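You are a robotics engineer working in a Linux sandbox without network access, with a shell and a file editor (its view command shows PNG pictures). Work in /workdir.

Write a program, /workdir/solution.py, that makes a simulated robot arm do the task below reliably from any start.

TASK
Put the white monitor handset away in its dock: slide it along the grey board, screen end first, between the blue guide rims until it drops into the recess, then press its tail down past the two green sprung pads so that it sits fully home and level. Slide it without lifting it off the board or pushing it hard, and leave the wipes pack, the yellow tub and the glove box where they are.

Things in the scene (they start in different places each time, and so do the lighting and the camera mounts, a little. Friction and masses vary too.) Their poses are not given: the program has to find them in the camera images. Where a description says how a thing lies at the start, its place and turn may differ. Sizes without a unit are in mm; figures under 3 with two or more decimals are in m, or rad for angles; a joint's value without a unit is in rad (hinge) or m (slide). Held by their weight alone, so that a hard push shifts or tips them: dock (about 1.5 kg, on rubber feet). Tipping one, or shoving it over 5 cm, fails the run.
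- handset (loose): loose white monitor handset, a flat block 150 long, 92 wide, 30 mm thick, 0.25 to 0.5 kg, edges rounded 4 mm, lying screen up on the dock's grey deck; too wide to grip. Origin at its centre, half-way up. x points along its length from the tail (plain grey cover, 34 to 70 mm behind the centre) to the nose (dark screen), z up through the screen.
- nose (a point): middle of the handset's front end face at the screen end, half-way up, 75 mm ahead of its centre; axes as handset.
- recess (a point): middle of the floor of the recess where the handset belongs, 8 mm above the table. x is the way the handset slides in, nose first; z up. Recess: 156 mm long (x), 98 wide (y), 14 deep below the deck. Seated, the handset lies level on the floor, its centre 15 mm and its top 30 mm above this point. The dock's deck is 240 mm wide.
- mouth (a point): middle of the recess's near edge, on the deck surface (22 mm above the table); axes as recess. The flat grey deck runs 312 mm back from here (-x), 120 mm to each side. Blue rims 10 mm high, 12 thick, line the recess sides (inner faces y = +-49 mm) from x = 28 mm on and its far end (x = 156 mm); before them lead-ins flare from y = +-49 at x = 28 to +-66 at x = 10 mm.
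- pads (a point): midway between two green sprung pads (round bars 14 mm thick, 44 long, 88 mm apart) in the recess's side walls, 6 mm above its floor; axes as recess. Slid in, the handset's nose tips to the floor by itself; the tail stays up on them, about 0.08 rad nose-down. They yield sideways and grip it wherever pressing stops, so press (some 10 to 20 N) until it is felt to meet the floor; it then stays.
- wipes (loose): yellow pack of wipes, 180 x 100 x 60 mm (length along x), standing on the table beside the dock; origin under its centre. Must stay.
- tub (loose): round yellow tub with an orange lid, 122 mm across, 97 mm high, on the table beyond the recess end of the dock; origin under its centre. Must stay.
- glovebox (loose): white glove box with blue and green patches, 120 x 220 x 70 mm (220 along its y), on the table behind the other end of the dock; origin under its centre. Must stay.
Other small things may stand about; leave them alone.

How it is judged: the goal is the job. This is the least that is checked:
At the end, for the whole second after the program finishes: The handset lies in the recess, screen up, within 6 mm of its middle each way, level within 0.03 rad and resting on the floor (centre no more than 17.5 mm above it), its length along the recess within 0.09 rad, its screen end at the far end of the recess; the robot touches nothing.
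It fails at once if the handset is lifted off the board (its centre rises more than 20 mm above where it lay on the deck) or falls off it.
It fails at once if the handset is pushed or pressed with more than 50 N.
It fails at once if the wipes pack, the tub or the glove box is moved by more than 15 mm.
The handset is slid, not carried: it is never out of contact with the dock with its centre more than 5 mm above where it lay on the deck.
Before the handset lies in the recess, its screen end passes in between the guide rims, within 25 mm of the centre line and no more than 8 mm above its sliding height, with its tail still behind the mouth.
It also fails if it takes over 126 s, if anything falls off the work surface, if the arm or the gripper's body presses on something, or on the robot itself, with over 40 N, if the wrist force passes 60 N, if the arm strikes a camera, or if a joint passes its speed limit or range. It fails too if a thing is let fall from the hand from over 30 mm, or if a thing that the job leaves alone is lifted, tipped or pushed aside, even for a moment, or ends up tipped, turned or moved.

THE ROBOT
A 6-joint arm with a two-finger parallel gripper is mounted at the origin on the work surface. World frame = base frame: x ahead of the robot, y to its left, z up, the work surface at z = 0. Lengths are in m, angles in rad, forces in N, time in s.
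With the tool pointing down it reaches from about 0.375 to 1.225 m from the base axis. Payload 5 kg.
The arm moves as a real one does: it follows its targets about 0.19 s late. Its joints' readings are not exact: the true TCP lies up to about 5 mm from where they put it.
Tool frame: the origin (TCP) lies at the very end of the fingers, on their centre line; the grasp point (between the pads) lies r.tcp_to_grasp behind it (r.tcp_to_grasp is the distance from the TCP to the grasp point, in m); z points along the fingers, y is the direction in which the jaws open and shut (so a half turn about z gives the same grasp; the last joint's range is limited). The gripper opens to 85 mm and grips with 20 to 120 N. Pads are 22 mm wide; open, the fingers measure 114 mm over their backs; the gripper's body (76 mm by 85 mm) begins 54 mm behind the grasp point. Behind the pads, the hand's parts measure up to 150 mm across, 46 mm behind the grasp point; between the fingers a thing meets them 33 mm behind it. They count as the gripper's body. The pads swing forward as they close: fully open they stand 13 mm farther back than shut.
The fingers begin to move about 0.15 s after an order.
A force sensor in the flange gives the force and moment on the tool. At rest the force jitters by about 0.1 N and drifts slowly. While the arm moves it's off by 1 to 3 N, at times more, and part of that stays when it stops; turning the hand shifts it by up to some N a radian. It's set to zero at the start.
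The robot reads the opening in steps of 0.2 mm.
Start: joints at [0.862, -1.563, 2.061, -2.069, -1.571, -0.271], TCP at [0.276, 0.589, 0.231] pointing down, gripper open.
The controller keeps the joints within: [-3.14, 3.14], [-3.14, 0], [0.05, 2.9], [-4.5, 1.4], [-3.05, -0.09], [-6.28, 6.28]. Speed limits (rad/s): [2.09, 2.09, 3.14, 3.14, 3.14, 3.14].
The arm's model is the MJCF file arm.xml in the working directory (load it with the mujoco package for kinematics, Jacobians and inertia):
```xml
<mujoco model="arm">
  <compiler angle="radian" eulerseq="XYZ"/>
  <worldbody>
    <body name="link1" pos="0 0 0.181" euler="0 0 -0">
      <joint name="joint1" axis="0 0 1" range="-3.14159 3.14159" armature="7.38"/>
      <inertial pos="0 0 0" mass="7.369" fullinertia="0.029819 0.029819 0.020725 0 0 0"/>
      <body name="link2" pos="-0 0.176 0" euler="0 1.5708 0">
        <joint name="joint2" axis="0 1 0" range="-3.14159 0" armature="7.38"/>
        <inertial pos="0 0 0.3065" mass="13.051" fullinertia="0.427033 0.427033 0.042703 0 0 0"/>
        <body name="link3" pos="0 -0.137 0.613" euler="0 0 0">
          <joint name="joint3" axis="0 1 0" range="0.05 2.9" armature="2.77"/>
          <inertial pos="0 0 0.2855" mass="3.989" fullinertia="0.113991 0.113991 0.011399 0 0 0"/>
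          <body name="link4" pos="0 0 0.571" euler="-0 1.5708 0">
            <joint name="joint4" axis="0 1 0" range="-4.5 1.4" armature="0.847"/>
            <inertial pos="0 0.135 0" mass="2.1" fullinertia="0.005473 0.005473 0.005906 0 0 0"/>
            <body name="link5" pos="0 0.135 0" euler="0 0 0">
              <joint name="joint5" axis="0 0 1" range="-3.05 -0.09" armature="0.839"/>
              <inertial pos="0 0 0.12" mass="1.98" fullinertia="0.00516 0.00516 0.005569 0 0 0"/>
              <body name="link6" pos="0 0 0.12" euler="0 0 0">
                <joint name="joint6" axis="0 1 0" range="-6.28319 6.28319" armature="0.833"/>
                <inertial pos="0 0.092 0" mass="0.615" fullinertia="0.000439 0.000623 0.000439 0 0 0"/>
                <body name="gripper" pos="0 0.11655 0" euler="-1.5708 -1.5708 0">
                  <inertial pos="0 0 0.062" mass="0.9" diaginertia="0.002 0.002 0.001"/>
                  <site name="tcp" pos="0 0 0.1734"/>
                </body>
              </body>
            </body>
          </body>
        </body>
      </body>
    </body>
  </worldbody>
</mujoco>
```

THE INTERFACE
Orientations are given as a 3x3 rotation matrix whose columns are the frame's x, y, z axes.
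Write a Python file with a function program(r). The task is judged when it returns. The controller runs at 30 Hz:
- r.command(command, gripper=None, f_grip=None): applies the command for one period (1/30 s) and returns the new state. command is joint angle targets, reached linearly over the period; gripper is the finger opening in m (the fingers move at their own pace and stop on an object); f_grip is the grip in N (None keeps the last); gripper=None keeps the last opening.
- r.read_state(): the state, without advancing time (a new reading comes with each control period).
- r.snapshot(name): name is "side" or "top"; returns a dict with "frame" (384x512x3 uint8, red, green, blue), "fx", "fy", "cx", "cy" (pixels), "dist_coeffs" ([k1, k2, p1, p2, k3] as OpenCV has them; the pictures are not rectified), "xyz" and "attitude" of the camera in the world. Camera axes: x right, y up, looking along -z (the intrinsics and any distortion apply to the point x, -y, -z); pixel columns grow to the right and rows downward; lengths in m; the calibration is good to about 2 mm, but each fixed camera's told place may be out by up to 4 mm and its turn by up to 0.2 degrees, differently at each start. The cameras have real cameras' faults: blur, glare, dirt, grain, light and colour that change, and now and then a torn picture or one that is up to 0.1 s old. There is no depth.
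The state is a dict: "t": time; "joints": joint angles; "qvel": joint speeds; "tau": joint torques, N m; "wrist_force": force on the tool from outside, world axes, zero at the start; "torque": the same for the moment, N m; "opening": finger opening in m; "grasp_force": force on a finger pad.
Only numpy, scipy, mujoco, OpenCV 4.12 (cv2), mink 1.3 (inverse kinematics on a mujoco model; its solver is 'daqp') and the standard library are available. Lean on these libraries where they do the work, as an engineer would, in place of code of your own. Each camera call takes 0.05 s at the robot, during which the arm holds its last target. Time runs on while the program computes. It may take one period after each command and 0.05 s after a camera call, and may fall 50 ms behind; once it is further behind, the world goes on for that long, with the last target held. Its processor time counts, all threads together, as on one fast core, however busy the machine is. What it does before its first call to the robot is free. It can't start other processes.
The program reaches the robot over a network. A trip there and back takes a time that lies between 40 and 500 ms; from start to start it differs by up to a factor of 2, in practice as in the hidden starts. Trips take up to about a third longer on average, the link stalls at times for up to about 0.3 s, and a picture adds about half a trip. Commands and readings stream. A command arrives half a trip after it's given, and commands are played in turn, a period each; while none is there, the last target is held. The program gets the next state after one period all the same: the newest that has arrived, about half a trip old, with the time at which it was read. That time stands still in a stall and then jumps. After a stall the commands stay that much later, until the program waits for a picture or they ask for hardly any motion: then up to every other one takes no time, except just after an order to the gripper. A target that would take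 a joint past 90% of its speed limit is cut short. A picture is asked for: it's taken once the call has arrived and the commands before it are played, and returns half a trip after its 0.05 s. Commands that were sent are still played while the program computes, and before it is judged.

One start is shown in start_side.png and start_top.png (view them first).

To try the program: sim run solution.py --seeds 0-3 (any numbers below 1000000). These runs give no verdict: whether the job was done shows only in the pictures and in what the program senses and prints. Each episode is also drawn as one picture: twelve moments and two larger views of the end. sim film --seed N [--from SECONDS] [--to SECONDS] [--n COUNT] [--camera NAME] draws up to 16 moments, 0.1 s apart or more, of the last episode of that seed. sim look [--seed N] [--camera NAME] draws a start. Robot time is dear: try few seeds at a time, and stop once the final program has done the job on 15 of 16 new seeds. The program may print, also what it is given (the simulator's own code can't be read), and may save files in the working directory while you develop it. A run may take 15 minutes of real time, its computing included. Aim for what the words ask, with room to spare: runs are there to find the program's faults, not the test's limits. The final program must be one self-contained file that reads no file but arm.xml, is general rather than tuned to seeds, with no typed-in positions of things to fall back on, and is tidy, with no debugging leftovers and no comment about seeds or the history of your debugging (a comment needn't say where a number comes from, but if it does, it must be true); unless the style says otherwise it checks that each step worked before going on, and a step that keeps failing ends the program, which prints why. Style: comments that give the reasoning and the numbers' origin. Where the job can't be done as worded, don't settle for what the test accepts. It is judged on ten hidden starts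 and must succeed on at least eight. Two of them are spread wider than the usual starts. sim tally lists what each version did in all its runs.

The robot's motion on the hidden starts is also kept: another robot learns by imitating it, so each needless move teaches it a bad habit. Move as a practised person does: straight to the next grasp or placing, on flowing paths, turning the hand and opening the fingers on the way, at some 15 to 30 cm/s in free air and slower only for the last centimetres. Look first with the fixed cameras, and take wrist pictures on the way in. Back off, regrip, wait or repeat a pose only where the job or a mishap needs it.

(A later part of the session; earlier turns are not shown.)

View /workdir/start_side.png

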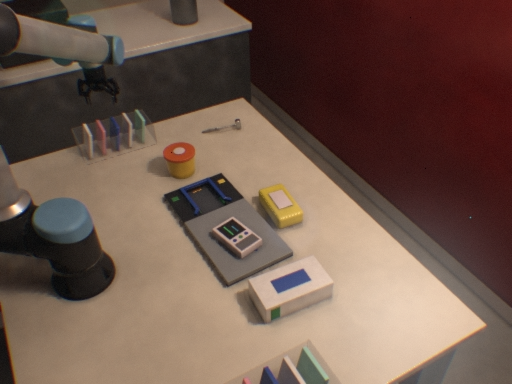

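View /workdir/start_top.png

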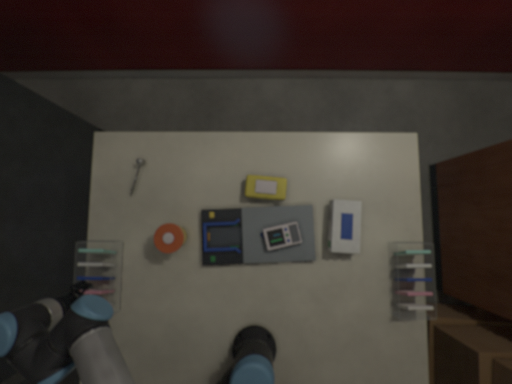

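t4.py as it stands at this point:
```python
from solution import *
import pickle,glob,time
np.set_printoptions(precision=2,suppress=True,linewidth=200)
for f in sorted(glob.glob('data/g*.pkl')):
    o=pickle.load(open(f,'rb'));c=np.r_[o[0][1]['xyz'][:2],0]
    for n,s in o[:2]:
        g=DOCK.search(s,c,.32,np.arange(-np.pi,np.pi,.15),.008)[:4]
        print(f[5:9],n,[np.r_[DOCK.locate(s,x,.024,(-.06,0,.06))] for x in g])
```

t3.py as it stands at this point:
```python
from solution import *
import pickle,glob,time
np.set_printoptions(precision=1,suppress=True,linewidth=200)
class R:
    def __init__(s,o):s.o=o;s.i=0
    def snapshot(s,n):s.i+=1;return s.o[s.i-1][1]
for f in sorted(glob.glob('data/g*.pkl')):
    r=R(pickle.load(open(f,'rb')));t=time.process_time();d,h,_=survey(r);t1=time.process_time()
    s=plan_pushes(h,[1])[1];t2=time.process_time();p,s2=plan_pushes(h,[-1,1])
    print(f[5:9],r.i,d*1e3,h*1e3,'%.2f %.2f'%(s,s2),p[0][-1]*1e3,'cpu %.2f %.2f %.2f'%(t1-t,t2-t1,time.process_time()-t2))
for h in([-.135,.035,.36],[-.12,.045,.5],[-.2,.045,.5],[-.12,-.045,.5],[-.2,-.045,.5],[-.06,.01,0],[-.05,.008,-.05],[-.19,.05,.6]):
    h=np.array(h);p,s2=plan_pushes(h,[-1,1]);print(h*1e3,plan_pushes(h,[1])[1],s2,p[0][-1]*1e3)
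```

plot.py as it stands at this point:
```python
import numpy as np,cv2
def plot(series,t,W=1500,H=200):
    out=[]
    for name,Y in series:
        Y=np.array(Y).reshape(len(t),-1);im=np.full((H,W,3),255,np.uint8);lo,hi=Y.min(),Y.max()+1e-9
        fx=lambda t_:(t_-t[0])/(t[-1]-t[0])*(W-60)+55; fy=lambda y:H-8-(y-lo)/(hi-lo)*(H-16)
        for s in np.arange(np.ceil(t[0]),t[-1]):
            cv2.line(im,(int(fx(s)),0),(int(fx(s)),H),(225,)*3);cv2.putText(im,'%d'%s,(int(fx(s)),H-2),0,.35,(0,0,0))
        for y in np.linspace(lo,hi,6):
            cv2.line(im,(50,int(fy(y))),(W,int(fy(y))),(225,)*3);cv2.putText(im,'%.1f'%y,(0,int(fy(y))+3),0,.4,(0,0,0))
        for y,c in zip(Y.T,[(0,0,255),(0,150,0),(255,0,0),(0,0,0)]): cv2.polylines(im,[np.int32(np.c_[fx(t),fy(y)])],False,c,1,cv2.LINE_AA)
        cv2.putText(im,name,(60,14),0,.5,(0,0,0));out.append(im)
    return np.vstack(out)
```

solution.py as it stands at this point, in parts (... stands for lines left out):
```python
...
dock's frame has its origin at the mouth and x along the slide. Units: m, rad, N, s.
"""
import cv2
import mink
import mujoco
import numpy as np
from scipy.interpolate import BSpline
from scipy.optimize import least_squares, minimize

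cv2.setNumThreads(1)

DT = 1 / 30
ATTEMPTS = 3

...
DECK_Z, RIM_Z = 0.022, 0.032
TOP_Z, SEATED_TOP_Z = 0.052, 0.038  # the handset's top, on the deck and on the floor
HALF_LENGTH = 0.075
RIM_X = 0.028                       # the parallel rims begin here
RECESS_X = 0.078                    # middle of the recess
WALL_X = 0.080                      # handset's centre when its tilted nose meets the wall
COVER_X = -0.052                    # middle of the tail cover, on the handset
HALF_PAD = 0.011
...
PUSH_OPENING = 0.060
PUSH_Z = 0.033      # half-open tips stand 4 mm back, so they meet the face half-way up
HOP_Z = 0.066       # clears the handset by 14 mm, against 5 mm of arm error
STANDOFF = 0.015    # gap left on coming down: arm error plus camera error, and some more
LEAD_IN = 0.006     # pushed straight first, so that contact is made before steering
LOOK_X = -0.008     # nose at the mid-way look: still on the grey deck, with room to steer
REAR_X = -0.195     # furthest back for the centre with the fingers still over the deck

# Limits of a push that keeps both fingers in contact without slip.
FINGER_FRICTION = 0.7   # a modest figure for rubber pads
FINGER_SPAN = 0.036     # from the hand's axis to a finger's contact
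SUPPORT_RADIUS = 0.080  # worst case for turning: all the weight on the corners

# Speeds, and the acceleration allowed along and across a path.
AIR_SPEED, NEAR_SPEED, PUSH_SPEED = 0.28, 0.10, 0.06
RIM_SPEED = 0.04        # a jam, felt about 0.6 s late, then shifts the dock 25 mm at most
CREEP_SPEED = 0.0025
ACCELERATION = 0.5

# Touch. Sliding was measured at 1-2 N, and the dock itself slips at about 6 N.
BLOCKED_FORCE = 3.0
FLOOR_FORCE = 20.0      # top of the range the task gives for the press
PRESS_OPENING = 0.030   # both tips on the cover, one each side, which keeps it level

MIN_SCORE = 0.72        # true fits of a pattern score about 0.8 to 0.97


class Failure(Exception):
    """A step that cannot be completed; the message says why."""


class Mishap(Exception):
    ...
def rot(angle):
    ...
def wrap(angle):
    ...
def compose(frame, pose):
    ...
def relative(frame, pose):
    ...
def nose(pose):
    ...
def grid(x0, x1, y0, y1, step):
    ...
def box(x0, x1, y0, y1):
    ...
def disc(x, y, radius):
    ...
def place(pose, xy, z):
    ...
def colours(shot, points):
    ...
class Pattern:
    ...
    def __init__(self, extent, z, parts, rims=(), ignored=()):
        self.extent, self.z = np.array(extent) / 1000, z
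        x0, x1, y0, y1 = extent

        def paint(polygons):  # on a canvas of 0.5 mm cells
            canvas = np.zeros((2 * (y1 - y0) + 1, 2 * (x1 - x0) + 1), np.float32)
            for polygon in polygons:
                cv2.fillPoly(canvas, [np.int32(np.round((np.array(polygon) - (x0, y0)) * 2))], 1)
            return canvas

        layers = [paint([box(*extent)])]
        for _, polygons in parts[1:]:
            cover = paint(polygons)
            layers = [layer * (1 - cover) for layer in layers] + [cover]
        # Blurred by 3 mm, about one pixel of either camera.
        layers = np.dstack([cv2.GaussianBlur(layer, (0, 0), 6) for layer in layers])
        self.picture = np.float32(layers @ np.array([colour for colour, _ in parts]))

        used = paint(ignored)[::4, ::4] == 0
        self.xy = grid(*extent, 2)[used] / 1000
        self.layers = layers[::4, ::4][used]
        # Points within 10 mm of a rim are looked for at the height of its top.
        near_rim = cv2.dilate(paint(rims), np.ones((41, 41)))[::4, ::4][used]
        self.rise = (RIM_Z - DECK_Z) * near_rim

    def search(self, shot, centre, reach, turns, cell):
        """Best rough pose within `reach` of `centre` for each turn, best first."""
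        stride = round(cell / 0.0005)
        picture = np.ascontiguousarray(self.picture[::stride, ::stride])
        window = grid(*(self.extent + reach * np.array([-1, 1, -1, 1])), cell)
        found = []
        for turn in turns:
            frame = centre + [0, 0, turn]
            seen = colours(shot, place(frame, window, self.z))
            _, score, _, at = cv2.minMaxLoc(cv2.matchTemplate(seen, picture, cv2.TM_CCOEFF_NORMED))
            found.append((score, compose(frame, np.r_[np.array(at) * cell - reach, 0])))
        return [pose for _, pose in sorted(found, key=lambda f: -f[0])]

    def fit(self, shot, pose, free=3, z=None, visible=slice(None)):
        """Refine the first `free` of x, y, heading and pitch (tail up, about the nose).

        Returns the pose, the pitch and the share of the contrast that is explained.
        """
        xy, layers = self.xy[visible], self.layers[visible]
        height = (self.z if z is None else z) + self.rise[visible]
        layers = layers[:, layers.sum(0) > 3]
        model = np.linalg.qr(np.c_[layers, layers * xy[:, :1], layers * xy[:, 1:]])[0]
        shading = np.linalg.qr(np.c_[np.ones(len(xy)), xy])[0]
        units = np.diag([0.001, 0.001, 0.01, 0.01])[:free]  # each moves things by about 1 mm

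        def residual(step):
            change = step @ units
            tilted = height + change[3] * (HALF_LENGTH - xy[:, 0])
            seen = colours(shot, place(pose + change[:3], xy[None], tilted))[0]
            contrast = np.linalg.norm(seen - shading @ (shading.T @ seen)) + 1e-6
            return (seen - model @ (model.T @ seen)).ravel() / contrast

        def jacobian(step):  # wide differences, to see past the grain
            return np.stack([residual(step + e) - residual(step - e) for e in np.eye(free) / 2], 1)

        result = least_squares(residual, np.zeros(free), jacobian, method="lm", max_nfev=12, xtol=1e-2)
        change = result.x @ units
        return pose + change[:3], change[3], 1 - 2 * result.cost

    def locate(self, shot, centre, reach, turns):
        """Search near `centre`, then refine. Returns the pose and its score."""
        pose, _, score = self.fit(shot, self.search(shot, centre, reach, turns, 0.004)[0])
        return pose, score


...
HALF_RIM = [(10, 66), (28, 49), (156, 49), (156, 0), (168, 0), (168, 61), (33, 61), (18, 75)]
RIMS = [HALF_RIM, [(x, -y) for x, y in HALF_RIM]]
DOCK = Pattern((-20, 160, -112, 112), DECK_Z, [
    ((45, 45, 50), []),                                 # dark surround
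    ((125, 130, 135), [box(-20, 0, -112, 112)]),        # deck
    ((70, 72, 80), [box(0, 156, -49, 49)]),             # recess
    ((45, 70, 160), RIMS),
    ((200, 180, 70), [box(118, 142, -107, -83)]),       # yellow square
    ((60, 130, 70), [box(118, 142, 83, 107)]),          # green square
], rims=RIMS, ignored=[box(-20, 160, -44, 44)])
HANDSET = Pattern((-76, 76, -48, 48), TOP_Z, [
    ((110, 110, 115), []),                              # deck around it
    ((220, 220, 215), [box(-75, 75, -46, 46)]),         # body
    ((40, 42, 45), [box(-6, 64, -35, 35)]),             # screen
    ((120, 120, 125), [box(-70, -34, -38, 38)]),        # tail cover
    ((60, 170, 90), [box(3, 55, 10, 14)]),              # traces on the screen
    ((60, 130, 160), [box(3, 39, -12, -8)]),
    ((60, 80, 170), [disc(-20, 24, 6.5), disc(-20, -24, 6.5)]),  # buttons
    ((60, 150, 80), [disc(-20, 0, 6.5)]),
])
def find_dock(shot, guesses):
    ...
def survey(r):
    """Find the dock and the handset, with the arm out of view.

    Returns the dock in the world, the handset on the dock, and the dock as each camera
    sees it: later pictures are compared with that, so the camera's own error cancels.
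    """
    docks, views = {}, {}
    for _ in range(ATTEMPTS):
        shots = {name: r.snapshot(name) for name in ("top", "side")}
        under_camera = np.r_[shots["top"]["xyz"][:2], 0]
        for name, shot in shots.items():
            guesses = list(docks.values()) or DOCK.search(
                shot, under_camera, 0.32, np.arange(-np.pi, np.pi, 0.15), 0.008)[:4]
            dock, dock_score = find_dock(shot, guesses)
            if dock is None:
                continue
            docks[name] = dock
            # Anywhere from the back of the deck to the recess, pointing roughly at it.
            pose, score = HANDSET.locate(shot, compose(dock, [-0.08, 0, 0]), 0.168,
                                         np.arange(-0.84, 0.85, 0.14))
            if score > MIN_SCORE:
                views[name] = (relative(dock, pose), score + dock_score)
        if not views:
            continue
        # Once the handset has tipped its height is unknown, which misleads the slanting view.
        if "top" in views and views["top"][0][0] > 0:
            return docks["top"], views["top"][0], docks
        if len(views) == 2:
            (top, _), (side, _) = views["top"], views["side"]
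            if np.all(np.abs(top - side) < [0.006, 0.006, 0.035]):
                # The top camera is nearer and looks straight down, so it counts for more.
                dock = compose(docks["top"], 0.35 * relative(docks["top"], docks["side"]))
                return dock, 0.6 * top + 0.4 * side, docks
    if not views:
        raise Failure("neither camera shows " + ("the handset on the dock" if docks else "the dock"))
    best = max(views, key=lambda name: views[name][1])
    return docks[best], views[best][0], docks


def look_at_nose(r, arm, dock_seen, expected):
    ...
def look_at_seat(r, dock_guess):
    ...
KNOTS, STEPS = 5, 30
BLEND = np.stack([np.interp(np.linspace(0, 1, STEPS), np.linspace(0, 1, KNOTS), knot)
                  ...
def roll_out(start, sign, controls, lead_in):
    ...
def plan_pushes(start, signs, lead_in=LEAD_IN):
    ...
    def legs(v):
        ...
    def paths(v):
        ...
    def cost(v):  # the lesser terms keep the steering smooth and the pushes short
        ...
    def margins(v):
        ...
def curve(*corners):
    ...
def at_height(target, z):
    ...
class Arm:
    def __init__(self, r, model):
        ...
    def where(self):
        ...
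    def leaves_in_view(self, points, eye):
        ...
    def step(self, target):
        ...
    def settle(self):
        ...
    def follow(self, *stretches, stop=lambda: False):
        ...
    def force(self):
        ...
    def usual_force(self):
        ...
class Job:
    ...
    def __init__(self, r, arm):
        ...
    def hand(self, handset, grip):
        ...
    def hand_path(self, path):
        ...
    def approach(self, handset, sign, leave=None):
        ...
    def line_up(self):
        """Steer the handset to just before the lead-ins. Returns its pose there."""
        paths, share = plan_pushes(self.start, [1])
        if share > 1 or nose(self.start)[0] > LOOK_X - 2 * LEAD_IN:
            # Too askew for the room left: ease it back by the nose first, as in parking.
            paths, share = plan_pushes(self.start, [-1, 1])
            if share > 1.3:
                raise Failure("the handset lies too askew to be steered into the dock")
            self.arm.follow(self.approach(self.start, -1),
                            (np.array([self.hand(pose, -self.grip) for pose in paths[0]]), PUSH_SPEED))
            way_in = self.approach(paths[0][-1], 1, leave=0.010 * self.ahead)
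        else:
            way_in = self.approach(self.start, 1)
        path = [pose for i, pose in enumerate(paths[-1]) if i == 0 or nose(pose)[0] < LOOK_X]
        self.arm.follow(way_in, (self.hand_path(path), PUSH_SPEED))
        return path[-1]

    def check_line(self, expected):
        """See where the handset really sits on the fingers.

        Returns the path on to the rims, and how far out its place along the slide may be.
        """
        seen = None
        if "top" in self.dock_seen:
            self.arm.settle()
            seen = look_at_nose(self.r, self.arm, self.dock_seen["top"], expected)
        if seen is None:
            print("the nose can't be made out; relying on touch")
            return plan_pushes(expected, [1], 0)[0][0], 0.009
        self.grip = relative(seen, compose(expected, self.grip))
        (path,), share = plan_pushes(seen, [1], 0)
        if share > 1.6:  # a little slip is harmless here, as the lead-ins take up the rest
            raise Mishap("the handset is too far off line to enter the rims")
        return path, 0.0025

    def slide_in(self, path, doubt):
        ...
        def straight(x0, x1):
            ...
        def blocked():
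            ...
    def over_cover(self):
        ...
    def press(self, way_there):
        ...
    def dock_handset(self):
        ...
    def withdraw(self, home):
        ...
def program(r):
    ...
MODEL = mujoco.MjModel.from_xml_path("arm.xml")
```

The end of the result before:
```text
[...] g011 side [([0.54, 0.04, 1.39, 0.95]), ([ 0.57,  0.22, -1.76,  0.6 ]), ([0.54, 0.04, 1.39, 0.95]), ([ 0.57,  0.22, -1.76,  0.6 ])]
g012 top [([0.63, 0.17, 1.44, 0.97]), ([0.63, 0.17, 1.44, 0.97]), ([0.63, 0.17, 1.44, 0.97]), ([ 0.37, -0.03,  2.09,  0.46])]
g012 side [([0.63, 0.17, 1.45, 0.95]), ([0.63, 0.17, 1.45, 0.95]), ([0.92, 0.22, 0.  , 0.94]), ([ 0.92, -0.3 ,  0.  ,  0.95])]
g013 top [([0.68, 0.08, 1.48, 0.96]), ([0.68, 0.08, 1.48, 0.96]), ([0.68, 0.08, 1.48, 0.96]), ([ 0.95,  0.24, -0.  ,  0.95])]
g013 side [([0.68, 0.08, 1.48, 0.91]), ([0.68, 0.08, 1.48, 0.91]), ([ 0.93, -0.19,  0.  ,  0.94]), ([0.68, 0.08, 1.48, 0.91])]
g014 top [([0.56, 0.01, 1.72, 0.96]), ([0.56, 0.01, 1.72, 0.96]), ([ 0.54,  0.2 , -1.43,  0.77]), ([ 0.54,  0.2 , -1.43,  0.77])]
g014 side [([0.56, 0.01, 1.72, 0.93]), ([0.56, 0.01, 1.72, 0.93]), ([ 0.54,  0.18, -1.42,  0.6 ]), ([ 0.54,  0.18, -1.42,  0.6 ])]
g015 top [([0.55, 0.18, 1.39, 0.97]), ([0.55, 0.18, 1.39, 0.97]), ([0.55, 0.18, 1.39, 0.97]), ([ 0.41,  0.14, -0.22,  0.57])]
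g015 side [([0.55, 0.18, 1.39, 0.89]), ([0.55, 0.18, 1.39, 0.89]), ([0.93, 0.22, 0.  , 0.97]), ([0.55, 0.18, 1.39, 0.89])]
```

```bash
cd /workdir; python - <<'E'
s=open('solution.py').read()
def rep(a,b):
    global s
    assert s.count(a)==1,a
    s=s.replace(a,b)
rep('''        stride = round(cell / 0.0005)
        picture = np.ascontiguousarray(self.picture[::stride, ::stride])
''','''        def detail(image):  # drops glare and broad edges, such as the table's
            return image - cv2.blur(image, (2 * round(0.02 / cell) + 1,) * 2)

        stride = round(cell / 0.0005)
        picture = detail(np.ascontiguousarray(self.picture[::stride, ::stride]))
''')
rep("seen = colours(shot, place(frame, window, self.z))","seen = detail(colours(shot, place(frame, window, self.z)))")
a=s.index("        Returns the pose, the pitch and the share");b=s.index("    def locate")
s=s[:a]+'''        Returns the pose, the pitch and a score. The first two parts make a plain edge,
        which many things have: the score is the share of the rest that the others explain.
        """
        xy, layers = self.xy[visible], self.layers[visible]
        height = (self.z if z is None else z) + self.rise[visible]
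        units = np.diag([0.001, 0.001, 0.01, 0.01])[:free]  # each moves things by about 1 mm

        def basis(parts):
            return orth(np.c_[parts, parts * xy[:, :1], parts * xy[:, 1:]], 1e-4)

        shading, plain, full = basis(np.ones((len(xy), 1))), basis(layers[:, :2]), basis(layers)

        def unexplained(step, model, reference):
            change = step @ units
            tilted = height + change[3] * (HALF_LENGTH - xy[:, 0])
            seen = colours(shot, place(pose + change[:3], xy[None], tilted))[0]
            contrast = np.linalg.norm(seen - reference @ (reference.T @ seen)) + 1e-3
            return (seen - model @ (model.T @ seen)).ravel() / contrast

        def residual(step):
            return unexplained(step, full, shading)

        def jacobian(step):  # wide differences, to see past the grain
            return np.stack([residual(step + e) - residual(step - e) for e in np.eye(free) / 2], 1)

        step = least_squares(residual, np.zeros(free), jacobian, method="lm", max_nfev=12, xtol=1e-2).x
        change = step @ units
        return pose + change[:3], change[3], 1 - np.sum(unexplained(step, full, plain) ** 2)

'''+s[b:]
rep("basis(layers[:, :2])","basis(np.c_[1 - layers[:, 1], layers[:, 1]])")
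rep("np.c_[1 - layers[:, 1], layers[:, 1]]","np.c_[1 - edge, edge]")
rep("        shading, plain, full = basis(np.ones((len(xy), 1))), basis(np.c_[1 - edge, edge]), basis(layers)\n",
"        shading, full = basis(np.ones((len(xy), 1))), basis(layers)\n        plain = basis(np.c_[np.ones(len(xy)), self.edge[visible]])\n")
rep("        self.layers = layers[::4, ::4][used]\n","        self.layers = layers[::4, ::4][used]\n        self.edge = cv2.GaussianBlur(paint(parts[1][1]), (0, 0), 6)[::4, ::4][used]\n")
rep("from scipy.optimize","from scipy.linalg import orth\nfrom scipy.optimize")
open('solution.py','w').write(s)
E
cat >> t4.py <<'E'
        d=max([DOCK.locate(s,x,.024,(-.06,0,.06)) for x in g],key=lambda a:a[1])[0]
        g=HANDSET.search(s,compose(d,[-.08,0,0]),.168,np.arange(-.84,.85,.14),.004)
        print('      H',[np.r_[relative(d,p),q] for p,_,q in (HANDSET.fit(s,x) for x in (g[0],g[-1]))])
E
OMP_NUM_THREADS=1 python t4.py | sed 's/array//g'
```

```text
g000 top [([0.63, 0.09, 1.41, 0.92]), ([0.63, 0.09, 1.41, 0.92]), ([ 0.66,  0.27, -1.71,  0.33]), ([0.61, 0.3 , 0.06, 0.31])]
      H [([-0.16,  0.02, -0.31,  0.9 ]), ([ 0.11, -0.1 ,  0.38,  0.45])]
g000 side [([0.63, 0.1 , 1.43, 0.66]), ([0.76, 0.13, 3.  , 0.25]), ([0.63, 0.1 , 1.43, 0.65]), ([ 0.44, -0.25, -0.19,  0.63])]
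      H [([-0.16,  0.02, -0.34,  0.94]), ([-0.12, -0.09,  0.53,  0.15])]
g001 top [([ 0.47, -0.03,  1.61,  0.9 ]), ([ 0.47, -0.03,  1.61,  0.9 ]), ([ 0.66,  0.23, -1.64,  0.32]), ([ 0.66,  0.26, -1.59,  0.49])]
      H [([-0.19, -0.  , -0.24,  0.91]), ([-0.19, -0.02,  0.56,  0.38])]
g001 side [([ 0.47, -0.03,  1.61,  0.73]), ([ 0.63,  0.24, -1.53,  0.32]), ([ 0.33, -0.22, -3.09,  0.05]), ([ 0.63,  0.24, -1.51,  0.32])]
      H [([-0.19, -0.  , -0.25,  0.91]), ([-0.29,  0.  ,  0.72,  0.37])]
g002 top [([0.6 , 0.06, 1.37, 0.87]), ([ 0.63,  0.24, -1.76,  0.47]), ([0.6 , 0.06, 1.37, 0.87]), ([ 0.66, -0.26, -0.27,  0.08])]
      H [([-0.14,  0.03,  0.16,  0.9 ]), ([ 0.13, -0.02,  0.86,  0.27])]
g002 side [([0.6 , 0.06, 1.38, 0.91]), ([0.6 , 0.06, 1.38, 0.91]), ([ 0.63,  0.23, -1.78,  0.31]), ([0.61, 0.04, 1.52, 0.48])]
      H [([-0.14,  0.03,  0.16,  0.95]), ([-0.18, -0.14, -0.53,  0.63])]
g003 top [([0.53, 0.2 , 1.75, 0.92]), ([0.53, 0.2 , 1.75, 0.92]), ([ 0.63, -0.29, -1.46,  0.03]), ([0.41, 0.17, 0.15, 0.33])]
      H [([-0.17, -0.01, -0.06,  0.91]), ([-0.17,  0.01, -0.85,  0.41])]
g003 side [([0.53, 0.19, 1.75, 0.89]), ([0.53, 0.19, 1.75, 0.89]), ([0.53, 0.19, 1.76, 0.87]), ([ 0.44, -0.09,  0.16,  0.2 ])]
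      H [([-0.17, -0.  , -0.07,  0.95]), ([-0.16,  0.02, -0.87,  0.35])]
g004 top [([ 0.61, -0.05,  1.4 ,  0.93]), ([ 0.64,  0.13, -1.74,  0.48]), ([ 0.61, -0.05,  1.4 ,  0.93]), ([ 0.72, -0.21, -0.17,  0.43])]
      H [([-0.16, -0.01, -0.23,  0.9 ]), ([-0.07,  0.07, -0.92,  0.18])]
g004 side [([ 0.61, -0.04,  1.4 ,  0.86]), ([ 0.61, -0.04,  1.4 ,  0.86]), ([ 0.64,  0.13, -1.74,  0.33]), ([ 0.8 ,  0.21, -1.46,  0.31])]
      H [([-0.16, -0.01, -0.23,  0.95]), ([-0.14, -0.2 ,  0.62,  0.44])]
g005 top [([ 0.65, -0.04,  1.48,  0.94]), ([ 0.65, -0.04,  1.48,  0.94]), ([ 0.67,  0.14, -1.65,  0.43]), ([ 0.65, -0.04,  1.48,  0.94])]
      H [([-0.19, -0.01, -0.32,  0.9 ]), ([ 0.12, -0.1 ,  0.39,  0.51])]
g005 side [([ 0.65, -0.03,  1.49,  0.88]), ([ 0.65, -0.03,  1.49,  0.88]), ([ 0.67,  0.14, -1.64,  0.29]), ([ 0.65, -0.03,  1.49,  0.88])]
      H [([-0.19, -0.01, -0.33,  0.95]), ([-0.19, -0.03,  0.6 ,  0.4 ])]
g006 top [([0.47, 0.03, 1.53, 0.9 ]), ([ 0.48,  0.21, -1.62,  0.43]), ([ 0.7 ,  0.25, -1.82,  0.29]), ([ 0.62,  0.31, -1.2 ,  0.31])]
      H [([-0.13,  0.01, -0.12,  0.91]), ([-0.13, -0.01,  0.59,  0.34])]
g006 side [([0.47, 0.03, 1.52, 0.9 ]), ([ 0.48,  0.21, -1.61,  0.27]), ([0.47, 0.03, 1.52, 0.9 ]), ([ 0.61,  0.31, -1.22,  0.37])]
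      H [([-0.13,  0.01, -0.13,  0.95]), ([-0.12,  0.03, -0.85,  0.31])]
g007 top [([ 0.58, -0.04,  1.47,  0.93]), ([ 0.58, -0.04,  1.47,  0.93]), ([ 0.6 ,  0.14, -1.67,  0.48]), ([ 0.81,  0.2 , -1.84,  0.37])]
      H [([-0.18,  0.03,  0.22,  0.91]), ([-0.17,  0.06, -0.87,  0.48])]
g007 side [([ 0.58, -0.03,  1.47,  0.88]), ([ 0.58, -0.03,  1.47,  0.88]), ([ 0.6 ,  0.14, -1.68,  0.35]), ([ 0.58, -0.03,  1.47,  0.88])]
      H [([-0.18,  0.03,  0.22,  0.97]), ([-0.02, -0.15, -0.62,  0.48])]
g008 top [([0.49, 0.03, 1.68, 0.94]), ([ 0.47,  0.21, -1.46,  0.4 ]), ([ 0.68,  0.29, -1.58,  0.36]), ([ 0.73,  0.21, -2.21,  0.25])]
      H [([-0.14, -0.01, -0.09,  0.91]), ([-0.14, -0.03,  0.7 ,  0.36])]
g008 side [([0.49, 0.02, 1.69, 0.92]), ([0.49, 0.02, 1.69, 0.92]), ([ 0.47,  0.19, -1.47,  0.28]), ([ 0.67,  0.27, -1.69,  0.31])]
      H [([-0.14, -0.01, -0.09,  0.95]), ([-0.12,  0.01, -0.9 ,  0.39])]
g009 top [([0.53, 0.13, 1.43, 0.87]), ([0.53, 0.13, 1.43, 0.87]), ([0.53, 0.13, 1.43, 0.87]), ([ 0.8 ,  0.22, -2.82,  0.3 ])]
      H [([-0.16, -0.03,  0.24,  0.9 ]), ([-0.16, -0.  , -0.55,  0.4 ])]
g009 side [([0.53, 0.14, 1.43, 0.83]), ([0.53, 0.14, 1.43, 0.83]), ([0.53, 0.14, 1.46, 0.72]), ([0.52, 0.15, 1.4 , 0.77])]
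      H [([-0.16, -0.03,  0.24,  0.96]), ([-0.16, -0.  , -0.75,  0.4 ])]
g010 top [([0.66, 0.08, 1.68, 0.91]), ([ 0.64,  0.25, -1.46,  0.38]), ([0.66, 0.08, 1.68, 0.91]), ([0.66, 0.08, 1.68, 0.91])]
      H [([-0.15,  0.03,  0.29,  0.86]), ([-0.25,  0.02, -0.45,  0.41])]
g010 side [([0.65, 0.08, 1.69, 0.87]), ([0.65, 0.08, 1.69, 0.87]), ([ 0.54, -0.1 , -3.03,  0.07]), ([ 0.87, -0.1 , -1.67,  0.61])]
      H [([-0.15,  0.03,  0.29,  0.96]), ([ 0.08, -0.06, -0.62,  0.34])]
g011 top [([0.53, 0.04, 1.39, 0.86]), ([ 0.57,  0.22, -1.77,  0.47]), ([0.53, 0.04, 1.39, 0.86]), ([ 0.64, -0.11, -0.18,  0.48])]
      H [([-0.19,  0.03, -0.27,  0.88]), ([-0.18,  0.01,  0.97,  0.61])]
g011 side [([0.54, 0.04, 1.39, 0.93]), ([ 0.57,  0.22, -1.76,  0.41]), ([0.54, 0.04, 1.39, 0.93]), ([ 0.71,  0.3 , -1.27,  0.26])]
      H [([-0.18,  0.03, -0.26,  0.94]), ([-0.18,  0.05, -0.79,  0.36])]
g012 top [([0.63, 0.17, 1.44, 0.94]), ([0.63, 0.17, 1.44, 0.94]), ([ 0.53, -0.32, -1.8 ,  0.04]), ([0.61, 0.1 , 1.31, 0.21])]
      H [([-0.17, -0.02, -0.27,  0.91]), ([-0.11, -0.12,  0.67,  0.19])]
g012 side [([0.63, 0.17, 1.45, 0.92]), ([0.63, 0.17, 1.45, 0.92]), ([0.63, 0.17, 1.45, 0.92]), ([0.47, 0.05, 3.02, 0.12])]
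      H [([-0.17, -0.02, -0.27,  0.95]), ([-0.17, -0.  , -0.81,  0.28])]
g013 top [([0.68, 0.08, 1.48, 0.93]), ([0.68, 0.08, 1.48, 0.93]), ([ 0.7 ,  0.26, -1.67,  0.34]), ([0.68, 0.08, 1.48, 0.93])]
      H [([-0.19,  0.03, -0.35,  0.91]), ([-0.09, -0.1 ,  0.46,  0.49])]
g013 side [([0.68, 0.08, 1.48, 0.85]), ([0.68, 0.08, 1.48, 0.85]), ([ 0.53, -0.05,  3.04,  0.04]), ([0.68, 0.08, 1.48, 0.85])]
      H [([-0.19,  0.03, -0.35,  0.95]), ([-0.18,  0.  ,  0.8 ,  0.41])]
g014 top [([0.56, 0.01, 1.72, 0.93]), ([0.56, 0.01, 1.72, 0.93]), ([ 0.54,  0.2 , -1.43,  0.57]), ([ 0.71,  0.29, -1.42,  0.25])]
      H [([-0.16,  0.  ,  0.15,  0.92]), ([-0.07, -0.08,  0.86,  0.33])]
g014 side [([0.56, 0.01, 1.72, 0.89]), ([0.56, 0.01, 1.72, 0.89]), ([ 0.66,  0.31, -1.12,  0.3 ]), ([ 0.71,  0.29, -1.45,  0.31])]
      H [([-0.15,  0.01,  0.15,  0.96]), ([-0.04, -0.17, -0.62,  0.23])]
g015 top [([0.55, 0.18, 1.39, 0.94]), ([0.55, 0.18, 1.39, 0.94]), ([ 0.51, -0.32, -1.62,  0.12]), ([0.55, 0.18, 1.39, 0.94])]
      H [([-0.16, -0.02, -0.11,  0.91]), ([-0.16, -0.05,  0.7 ,  0.35])]
g015 side [([0.55, 0.18, 1.39, 0.81]), ([0.55, 0.18, 1.39, 0.81]), ([ 0.37, -0.04, -0.22,  0.16]), ([ 0.8 ,  0.21, -3.08,  0.15])]
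      H [([-0.16, -0.02, -0.11,  0.96]), ([-0.24, -0.06, -0.82,  0.14])]
```

```bash
cd /workdir; python - <<'E'
s=open('solution.py').read()
def rep(a,b):
    global s
    assert s.count(a)==1,a
    s=s.replace(a,b)
rep("MIN_SCORE = 0.72        # true fits of a pattern score about 0.8 to 0.97","# True fits of a pattern mostly score 0.8 to 0.97, and other things under 0.65.\nMIN_SCORE, SURE_SCORE = 0.70, 0.85")
rep("(relative(dock, pose), score + dock_score)","(relative(dock, pose), min(score, dock_score))")
rep('''        if len(views) == 2:
''','''        if list(views) == ["top"] and views["top"][1] > SURE_SCORE:
            break  # glare spoils the side view, and the top one will do alone
        if len(views) == 2:
''')
open('solution.py','w').write(s)
E
OMP_NUM_THREADS=1 python t3.py
```

```text
g000 2 [ 631.7   94.  1407.6] [-158.8   16.6 -313.9] 0.38 0.18 [-183.7   26.9 -263.1] cpu 0.38 0.01 0.07
g001 2 [ 466.8  -26.6 1608. ] [-187.1   -2.3 -245. ] 0.41 0.36 [-195.    -0.1 -242.1] cpu 0.45 0.01 0.05
g002 2 [ 598.    59.  1373.9] [-143.6   27.8  160.1] 0.87 0.22 [-191.5   16.1   27.4] cpu 0.38 0.01 0.08
g003 2 [ 527.2  195.7 1751.8] [-174.7   -5.2  -62.7] 0.18 0.15 [-182.6   -4.6  -60.4] cpu 0.39 0.01 0.05
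g004 2 [ 609.6  -44.9 1401.9] [-157.3   -8.9 -228.9] 0.58 0.19 [-194.1    2.7 -142.7] cpu 0.42 0.02 0.06
g005 2 [ 652.7  -34.9 1484.8] [-191.2   -7.7 -322.6] 0.56 inf [ -195.    220.8 -1471.3] cpu 0.42 0.02 0.31
g006 2 [ 469.1   29.1 1523.7] [-134.6    9.8 -124.7] 0.14 0.11 [-143.1   11.  -121.3] cpu 0.42 0.01 0.04
g007 2 [ 578.1  -35.4 1466.5] [-175.7   27.9  219.9] 0.71 0.42 [-195.    19.7  148.1] cpu 0.44 0.02 0.07
g008 2 [ 493.3   26.2 1685.4] [-141.5   -7.3  -91.6] 0.35 0.15 [-165.6   -3.5  -53.8] cpu 0.44 0.01 0.07
g009 2 [ 527.2  134.7 1430.1] [-163.4  -25.1  239.8] 0.17 0.15 [-171.2  -27.1  238.1] cpu 0.46 0.01 0.06
g010 2 [ 657.8   79.1 1683.4] [-151.2   29.9  288.2] 1.04 0.30 [-195.    11.4  122.3] cpu 0.45 0.02 0.07
g011 2 [ 536.1   38.8 1386.1] [-185.3   32.4 -267.3] 0.15 0.14 [-193.    34.6 -266.6] cpu 0.45 0.01 0.03
g012 2 [ 630.4  172.  1444.9] [-172.4  -17.7 -271.1] 0.68 0.35 [-195.    -7.5 -186. ] cpu 0.45 0.02 0.08
g013 2 [ 681.    81.7 1476.5] [-189.2   31.8 -349.3] 0.25 3.97 [-195.    39.8 -290. ] cpu 0.48 0.01 0.07
g014 2 [ 564.3   13.2 1718.9] [-154.9    4.6  147.4] 0.37 0.16 [-180.5   -1.   102.9] cpu 0.43 0.02 0.05
g015 2 [ 550.3  179.5 1392. ] [-158.7  -23.5 -111.6] 0.59 0.21 [-195.   -16.2  -22.7] cpu 0.43 0.02 0.07
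[-135.   35.  360.] 1.4423079895230724 0.2772647442936564 [-195.     7.3  135.4]
[-120.   45.  500.] 2.009797464875844 0.28612596231591003 [-195.     0.1  186.7]
[-200.   45.  500.] 0.990334870241699 inf [-195.  -200.3 1377.9]
[-120.  -45.  500.] 0.4838870557861392 0.4358141303441582 [-127.   -48.8  500.3]
[-200.  -45.  500.] 0.34036172657868996 inf [-195.1 -257.5 1513.1]
[-60.  10.   0.] 2.924712885959251 0.16961940848966145 [-96.8   7.2 -60.1]
[-50.   8. -50.] inf 0.17534294491862756 [-88.4   6.4 -79.9]
[-190.   50.  600.] 1.1609218576833509 2.1017422145320777 [-195.    43.1  566.7]
```

```bash
cd /workdir; python - <<'E'
s=open('solution.py').read()
def rep(a,b):
    global s
    assert s.count(a)==1,a
    s=s.replace(a,b)
a=s.index("        paths, share = plan_pushes(self.start, [1])");b=s.index("        path = [pose for i, pose")
s=s[:a]+'''        paths, share = plan_pushes(self.start, [1])
        if nose(self.start)[0] > LOOK_X - 2 * LEAD_IN:
            share = np.inf
        if share > 1 and self.start[0] > REAR_X + 2 * LEAD_IN:
            # Too askew for the room left: ease it back by the nose first, as in parking.
            paths, share = min((paths, share), plan_pushes(self.start, [-1, 1]), key=lambda plan: plan[1])
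        if share > MAX_SHARE:
            raise Failure("the handset lies too askew to be steered into the dock")
        if len(paths) == 2:
            self.arm.follow(self.approach(self.start, -1),
                            (np.array([self.hand(pose, -self.grip) for pose in paths[0]]), PUSH_SPEED))
            way_in = self.approach(paths[0][-1], 1, leave=0.010 * self.ahead)
        else:
            way_in = self.approach(self.start, 1)
'''+s[b:]
rep("if share > 1.6:  # a little slip is harmless here, as the lead-ins take up the rest","if share > MAX_SHARE:")
rep("on the corners\n","on the corners\nMAX_SHARE = 1.6         # of these limits; the look and the lead-ins take up a little slip\n")
open('solution.py','w').write(s)
E
cat > a2.py <<'E'
from solution import *;from plot import plot;import pickle,glob,sys
ims=[];pics=[]
for f in sys.argv[1:]:
    EV,shots,L=pickle.load(open(f,'rb'));d=EV[0][1][0];R=rot(-d[2]);t=L[:,0]
    m=(L[:,5:7]-d[:2])@R.T*1e3;F=np.c_[L[:,9:11]@R.T,L[:,11]]
    ims.append(plot([(f,np.c_[np.clip(m[:,0]/4,-70,20),np.clip(L[:,[3,7]]*1e3,0,70)]),('F',np.clip(F,-10,10))],t,H=150))
    i=F[:,2].argmax();j=np.where((L[:,7]<.034)&(np.arange(len(t))<i-40))[0]
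    print(f,'Fz max %.1f at z %.1f; Fx min %.1f; xmax %.1f'%(F[i,2],L[i,7]*1e3,F[j,0].min(),m[j,0].max()))
    pics.append(np.hstack([colours(s,place(d,grid(-.33,.19,-.14,.14,.0014),.04)) for n,s in [shots[0],shots[1],shots[2],shots[-1]]]))
cv2.imwrite('p.png',np.vstack(ims));cv2.imwrite('q.png',np.uint8(np.vstack(pics)[...,::-1]))
E
cat solution.py devtail.py > dev.py; sim run dev.py --seeds 0-4; python a2.py logs/r_*
```

View /workdir/p.png

View /workdir/q.png

```text
seed 0: ran (23.93 s, 0.25 s of it while the program computed)
  peaks (forces smoothed over 0.04 s; joint_speed as a share of its limit): {'wrist_N': 31.23, 'joint_speed': 0.3}
  printed:
      . survey (array([0.598, 0.059, 1.374]), array([-0.144,  0.028,  0.16 ])) cpu 0.44
      . plan_pushes 0.8717244042662718 cpu 0.02
      . look_at_nose ('exp', array([ -83.132,   25.585, -117.834]), 'err', array([ 0.372, -0.76 ,  0.   ])) cpu 0.02
      . plan_pushes 0.8481534036987173 cpu 0.02
    seated: -1.0, +0.6 mm from the middle, turned -0.008 rad, pitched +0.021 rad
    logs/r_598_58.pkl
seed 1: ran (22.72 s, 0.24 s of it while the program computed)
  peaks (forces smoothed over 0.04 s; joint_speed as a share of its limit): {'wrist_N': 32.31, 'joint_speed': 0.28}
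  printed:
      . survey (array([0.527, 0.196, 1.752]), array([-0.175, -0.005, -0.063])) cpu 0.47
      . plan_pushes 0.1760857525972356 cpu 0.01
      . look_at_nose ('exp', array([-83.526,  -5.046,  25.499]), 'err', array([ 0.397,  0.977, -0.   ])) cpu 0.02
      . plan_pushes 0.13659452844598713 cpu 0.01
    seated: -1.5, +1.2 mm from the middle, turned -0.018 rad, pitched +0.030 rad
    logs/r_527_195.pkl
seed 2: ran (21.44 s, 0.2 s of it while the program computed)
  peaks (forces smoothed over 0.04 s; joint_speed as a share of its limit): {'wrist_N': 31.35, 'joint_speed': 0.3}
  printed:
      . survey (array([0.632, 0.094, 1.408]), array([-0.159,  0.017, -0.314])) cpu 0.42
      . plan_pushes 0.38298044161148487 cpu 0.02
      . look_at_nose ('exp', array([-83.408,  -9.786,  28.449]), 'err', array([-1.129, -1.425,  0.   ])) cpu 0.02
      . plan_pushes 0.44331939707409773 cpu 0.01
    done by touch (wall and floor); the side camera could not confirm it
    logs/r_631_94.pkl
seed 3: ran (24.62 s, 0.22 s of it while the program computed)
  peaks (forces smoothed over 0.04 s; joint_speed as a share of its limit): {'wrist_N': 45.0, 'joint_speed': 0.36}
  printed:
      . survey (array([ 0.467, -0.027,  1.608]), array([-0.187, -0.002, -0.245])) cpu 0.51
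      . plan_pushes 0.4105238881628105 cpu 0.02
      . look_at_nose ('exp', array([-83.247, -11.394,  46.67 ]), 'err', array([-3.31 ,  0.102,  0.   ])) cpu 0.03
      . plan_pushes 0.3668152126188993 cpu 0.01
    done by touch (wall and floor); the side camera could not confirm it
    logs/r_466_-26.pkl
seed 4: ran (22.08 s, 0.19 s of it while the program computed)
  peaks (forces smoothed over 0.04 s; joint_speed as a share of its limit): {'wrist_N': 33.25, 'joint_speed': 0.31}
  printed:
      . survey (array([ 0.61 , -0.045,  1.402]), array([-0.157, -0.009, -0.229])) cpu 0.45
      . plan_pushes 0.5778187109531414 cpu 0.02
      . look_at_nose ('exp', array([-85.73 , -17.144,  64.173]), 'err', array([-2.119, -0.788,  0.   ])) cpu 0.03
      . plan_pushes 0.5710195786961911 cpu 0.02
    seated: +0.1, -0.3 mm from the middle, turned -0.007 rad, pitched +0.021 rad
    logs/r_609_-44.pkl
seed 0 drawn, picture: /workdir/pics/film_25_0.png
seed 1 drawn, picture: /workdir/pics/film_25_1.png
seed 2 drawn, picture: /workdir/pics/film_25_2.png
seed 3 drawn, picture: /workdir/pics/film_25_3.png
seed 4 drawn, picture: /workdir/pics/film_25_4.png
5 run
logs/r_466_-26.pkl Fz max 42.5 at z 39.5; Fx min -8.4; xmax -2.0
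logs/r_527_195.pkl Fz max 31.3 at z 39.7; Fx min -5.8; xmax -6.8
logs/r_598_58.pkl Fz max 29.6 at z 39.8; Fx min -7.1; xmax -4.0
logs/r_609_-44.pkl Fz max 31.5 at z 39.8; Fx min -9.3; xmax -4.1
logs/r_631_94.pkl Fz max 28.8 at z 39.9; Fx min -7.8; xmax -6.3
```

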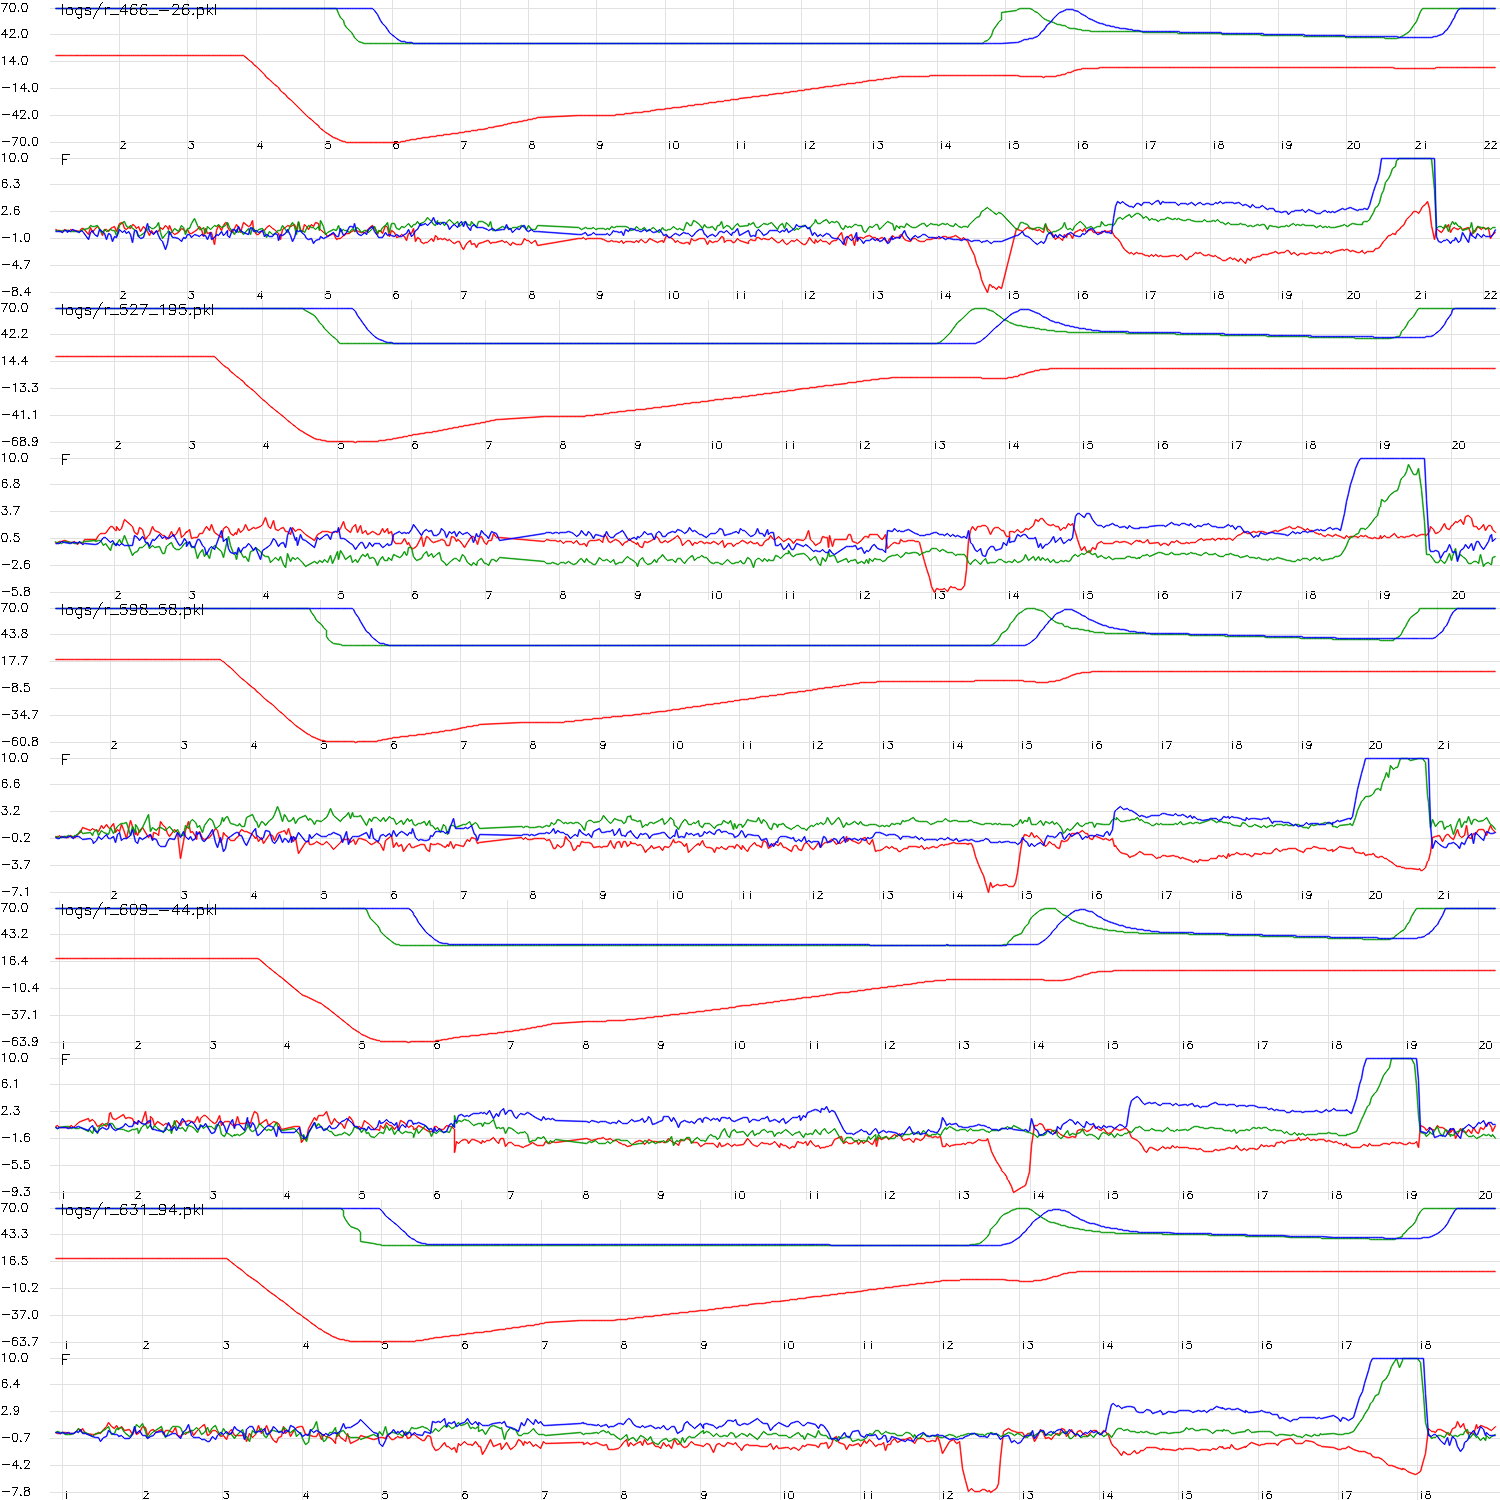

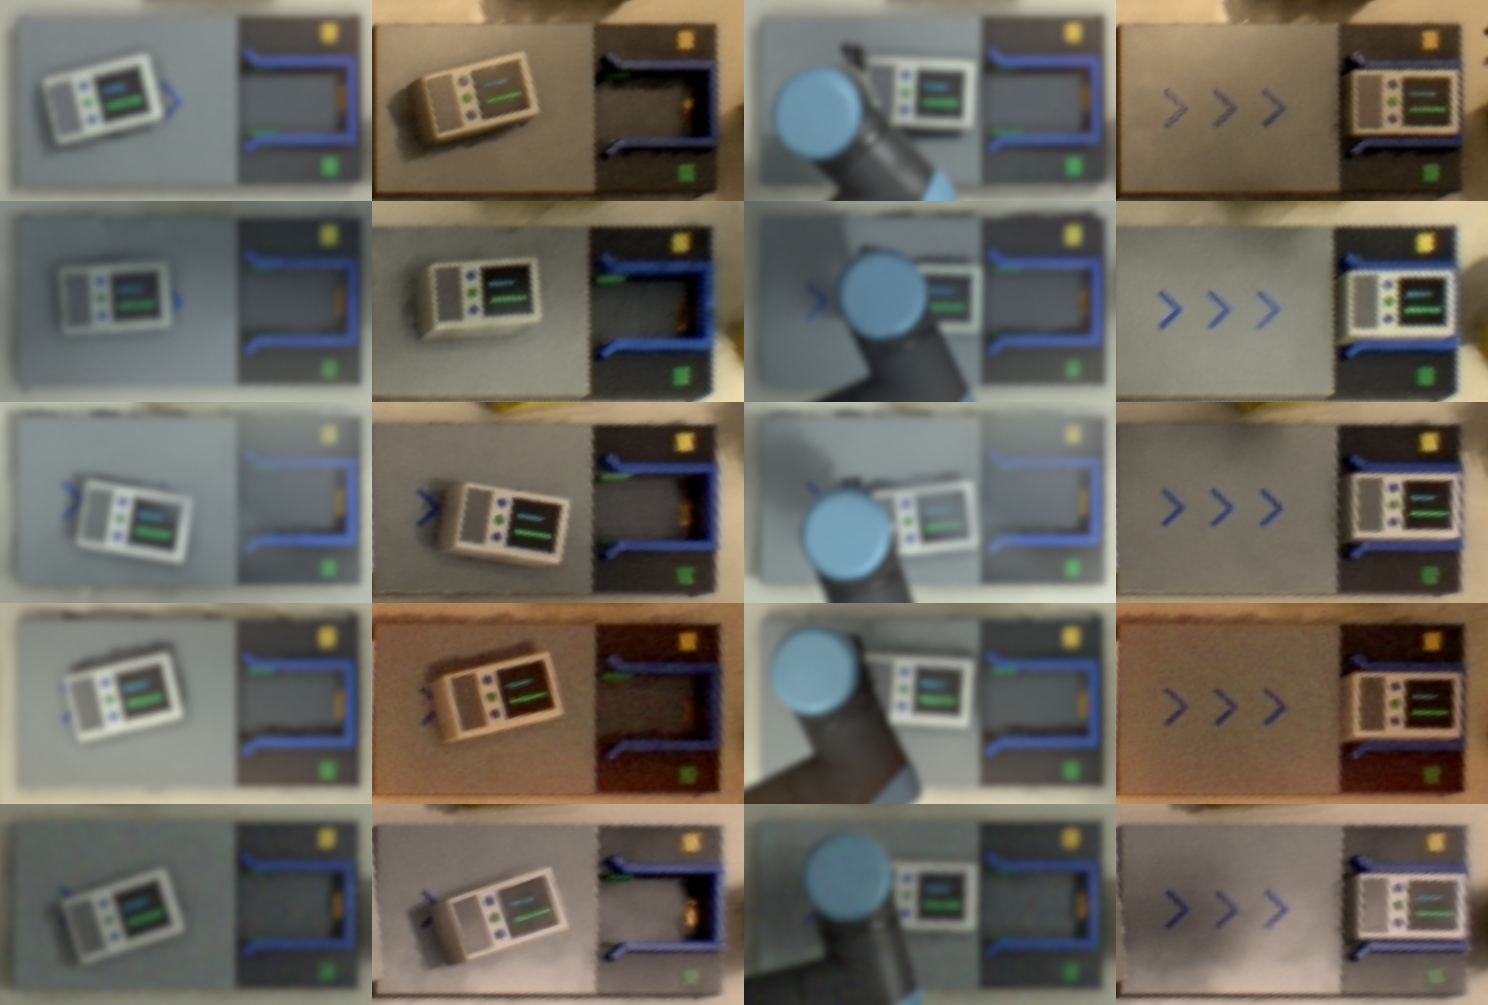

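```bash
cd /workdir; cat > a3.py <<'E'
from solution import *;import pickle,glob,sys
np.set_printoptions(precision=3,suppress=True,linewidth=200)
inner=(abs(HANDSET.xy)<[.0725,.042]).all(1)
for f in sorted(glob.glob('logs/r_*')):
    EV,shots,L=pickle.load(open(f,'rb'));d,h,ds=EV[0][1];d=ds.get('side',d)
    print(f)
    for vis in(slice(None),inner):
        a=HANDSET.fit(shots[1][1],compose(d,h),4,visible=vis);b=HANDSET.fit(shots[-1][1],compose(d,[.078,0,0]),4,SEATED_TOP_Z,vis)
        print('  deck',relative(d,a[0])-h,np.array(a[1:]),'seat',relative(d,b[0]),np.array(b[1:]))
    i=L[:,11].argmax()
    if f[7:10] in('466','631'):print(np.c_[L[:,0],L[:,[3,7]]*1e3,L[:,9:12]][i-34:i+6:2])
E
python a3.py
```

```text
logs/r_466_-26.pkl
  deck [-0.     0.001 -0.009] [0.03  0.936] seat [ 0.078  0.002 -0.018] [0.026 0.967]
  deck [ 0.001  0.001 -0.003] [0.004 0.963] seat [ 0.079  0.001 -0.012] [0.016 0.975]
[[ 20.017  39.58   40.658  -0.508  -2.561   3.07 ]
 [ 20.083  39.441  40.54   -0.839  -2.7     3.111]
 [ 20.192  39.281  40.384  -0.812  -3.059   2.938]
 [ 20.233  39.196  40.341  -1.005  -2.905   2.989]
 [ 20.3    39.147  40.26   -1.151  -2.888   2.965]
 [ 20.392  39.051  40.111  -2.382  -2.939   5.431]
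 [ 20.458  38.86   39.981  -3.277  -2.49    6.935]
 [ 20.508  38.734  39.902  -4.971  -2.014  10.587]
 [ 20.575  38.591  39.83   -6.567  -1.498  14.507]
 [ 20.642  38.469  39.775  -7.643  -0.874  17.348]
 [ 20.708  38.386  39.739  -8.833  -0.776  19.618]
 [ 20.767  39.188  39.699 -10.421  -0.187  21.743]
 [ 20.833  40.867  39.649 -11.319   0.284  25.437]
 [ 20.917  45.34   39.589 -14.124   1.393  31.475]
 [ 20.983  51.987  39.545 -16.228   2.     35.966]
 [ 21.05   60.857  39.538 -13.914   1.902  34.983]
 [ 21.117  71.968  39.497 -16.327   2.705  39.61 ]
 [ 21.183  85.301  39.469 -17.967   3.299  42.5  ]
 [ 21.25  100.854  39.633 -10.505   0.384  24.5  ]
 [ 21.317 118.418  40.197  -0.271   0.255  -0.84 ]]
logs/r_527_195.pkl
  deck [-0.001  0.002 -0.013] [0.023 0.963] seat [ 0.077  0.001 -0.024] [0.03  0.948]
  deck [-0.001  0.001 -0.007] [0.011 0.968] seat [ 0.078  0.    -0.01 ] [0.018 0.958]
logs/r_598_58.pkl
  deck [-0.003  0.002 -0.013] [0.024 0.967] seat [ 0.079  0.    -0.011] [0.021 0.959]
  deck [-0.002  0.002 -0.007] [0.013 0.975] seat [ 0.08  -0.    -0.005] [0.012 0.962]
logs/r_609_-44.pkl
  deck [-0.001 -0.    -0.003] [0.021 0.959] seat [ 0.078 -0.    -0.008] [0.021 0.957]
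  deck [-0.001 -0.001  0.004] [0.012 0.971] seat [ 0.079 -0.001 -0.002] [0.012 0.968]
logs/r_631_94.pkl
  deck [0.005 0.001 0.   ] [0.017 0.95 ] seat [ 0.085  0.001 -0.009] [0.018 0.954]
  deck [0.006 0.    0.004] [0.001 0.964] seat [ 0.086  0.001 -0.002] [0.005 0.965]
[[ 16.775  40.063  41.179  -0.224  -1.653   1.938]
 [ 16.792  40.013  41.144  -0.085  -1.733   1.966]
 [ 16.792  40.013  41.144  -0.085  -1.733   1.966]
 [ 17.     39.913  40.702  -0.187  -2.15    1.984]
 [ 17.058  39.713  40.597  -0.2    -2.049   2.096]
 [ 17.092  39.513  40.543  -0.311  -1.928   1.992]
 [ 17.192  39.371  40.369  -0.538  -2.024   2.121]
 [ 17.267  39.238  40.304  -1.855  -2.184   4.778]
 [ 17.333  39.118  40.268  -2.917  -1.981   6.564]
 [ 17.408  39.03   40.204  -4.35   -1.932   9.469]
 [ 17.433  38.943  40.186  -4.655  -2.336  10.444]
 [ 17.5    38.897  40.129  -5.655  -2.367  13.078]
 [ 17.592  38.764  40.04   -7.635  -2.614  17.773]
 [ 17.667  38.655  40.007  -9.43   -2.803  20.479]
 [ 17.733  39.457  39.97  -10.849  -2.79   23.283]
 [ 17.8    41.135  39.97  -10.35   -3.132  23.471]
 [ 17.842  45.61   39.944 -11.415  -2.934  25.35 ]
 [ 17.933  52.257  39.89  -12.682  -3.33   28.766]
 [ 18.     61.126  39.897 -12.055  -3.473  28.631]
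 [ 18.067  72.239  40.069  -5.69   -2.714  15.171]]
```

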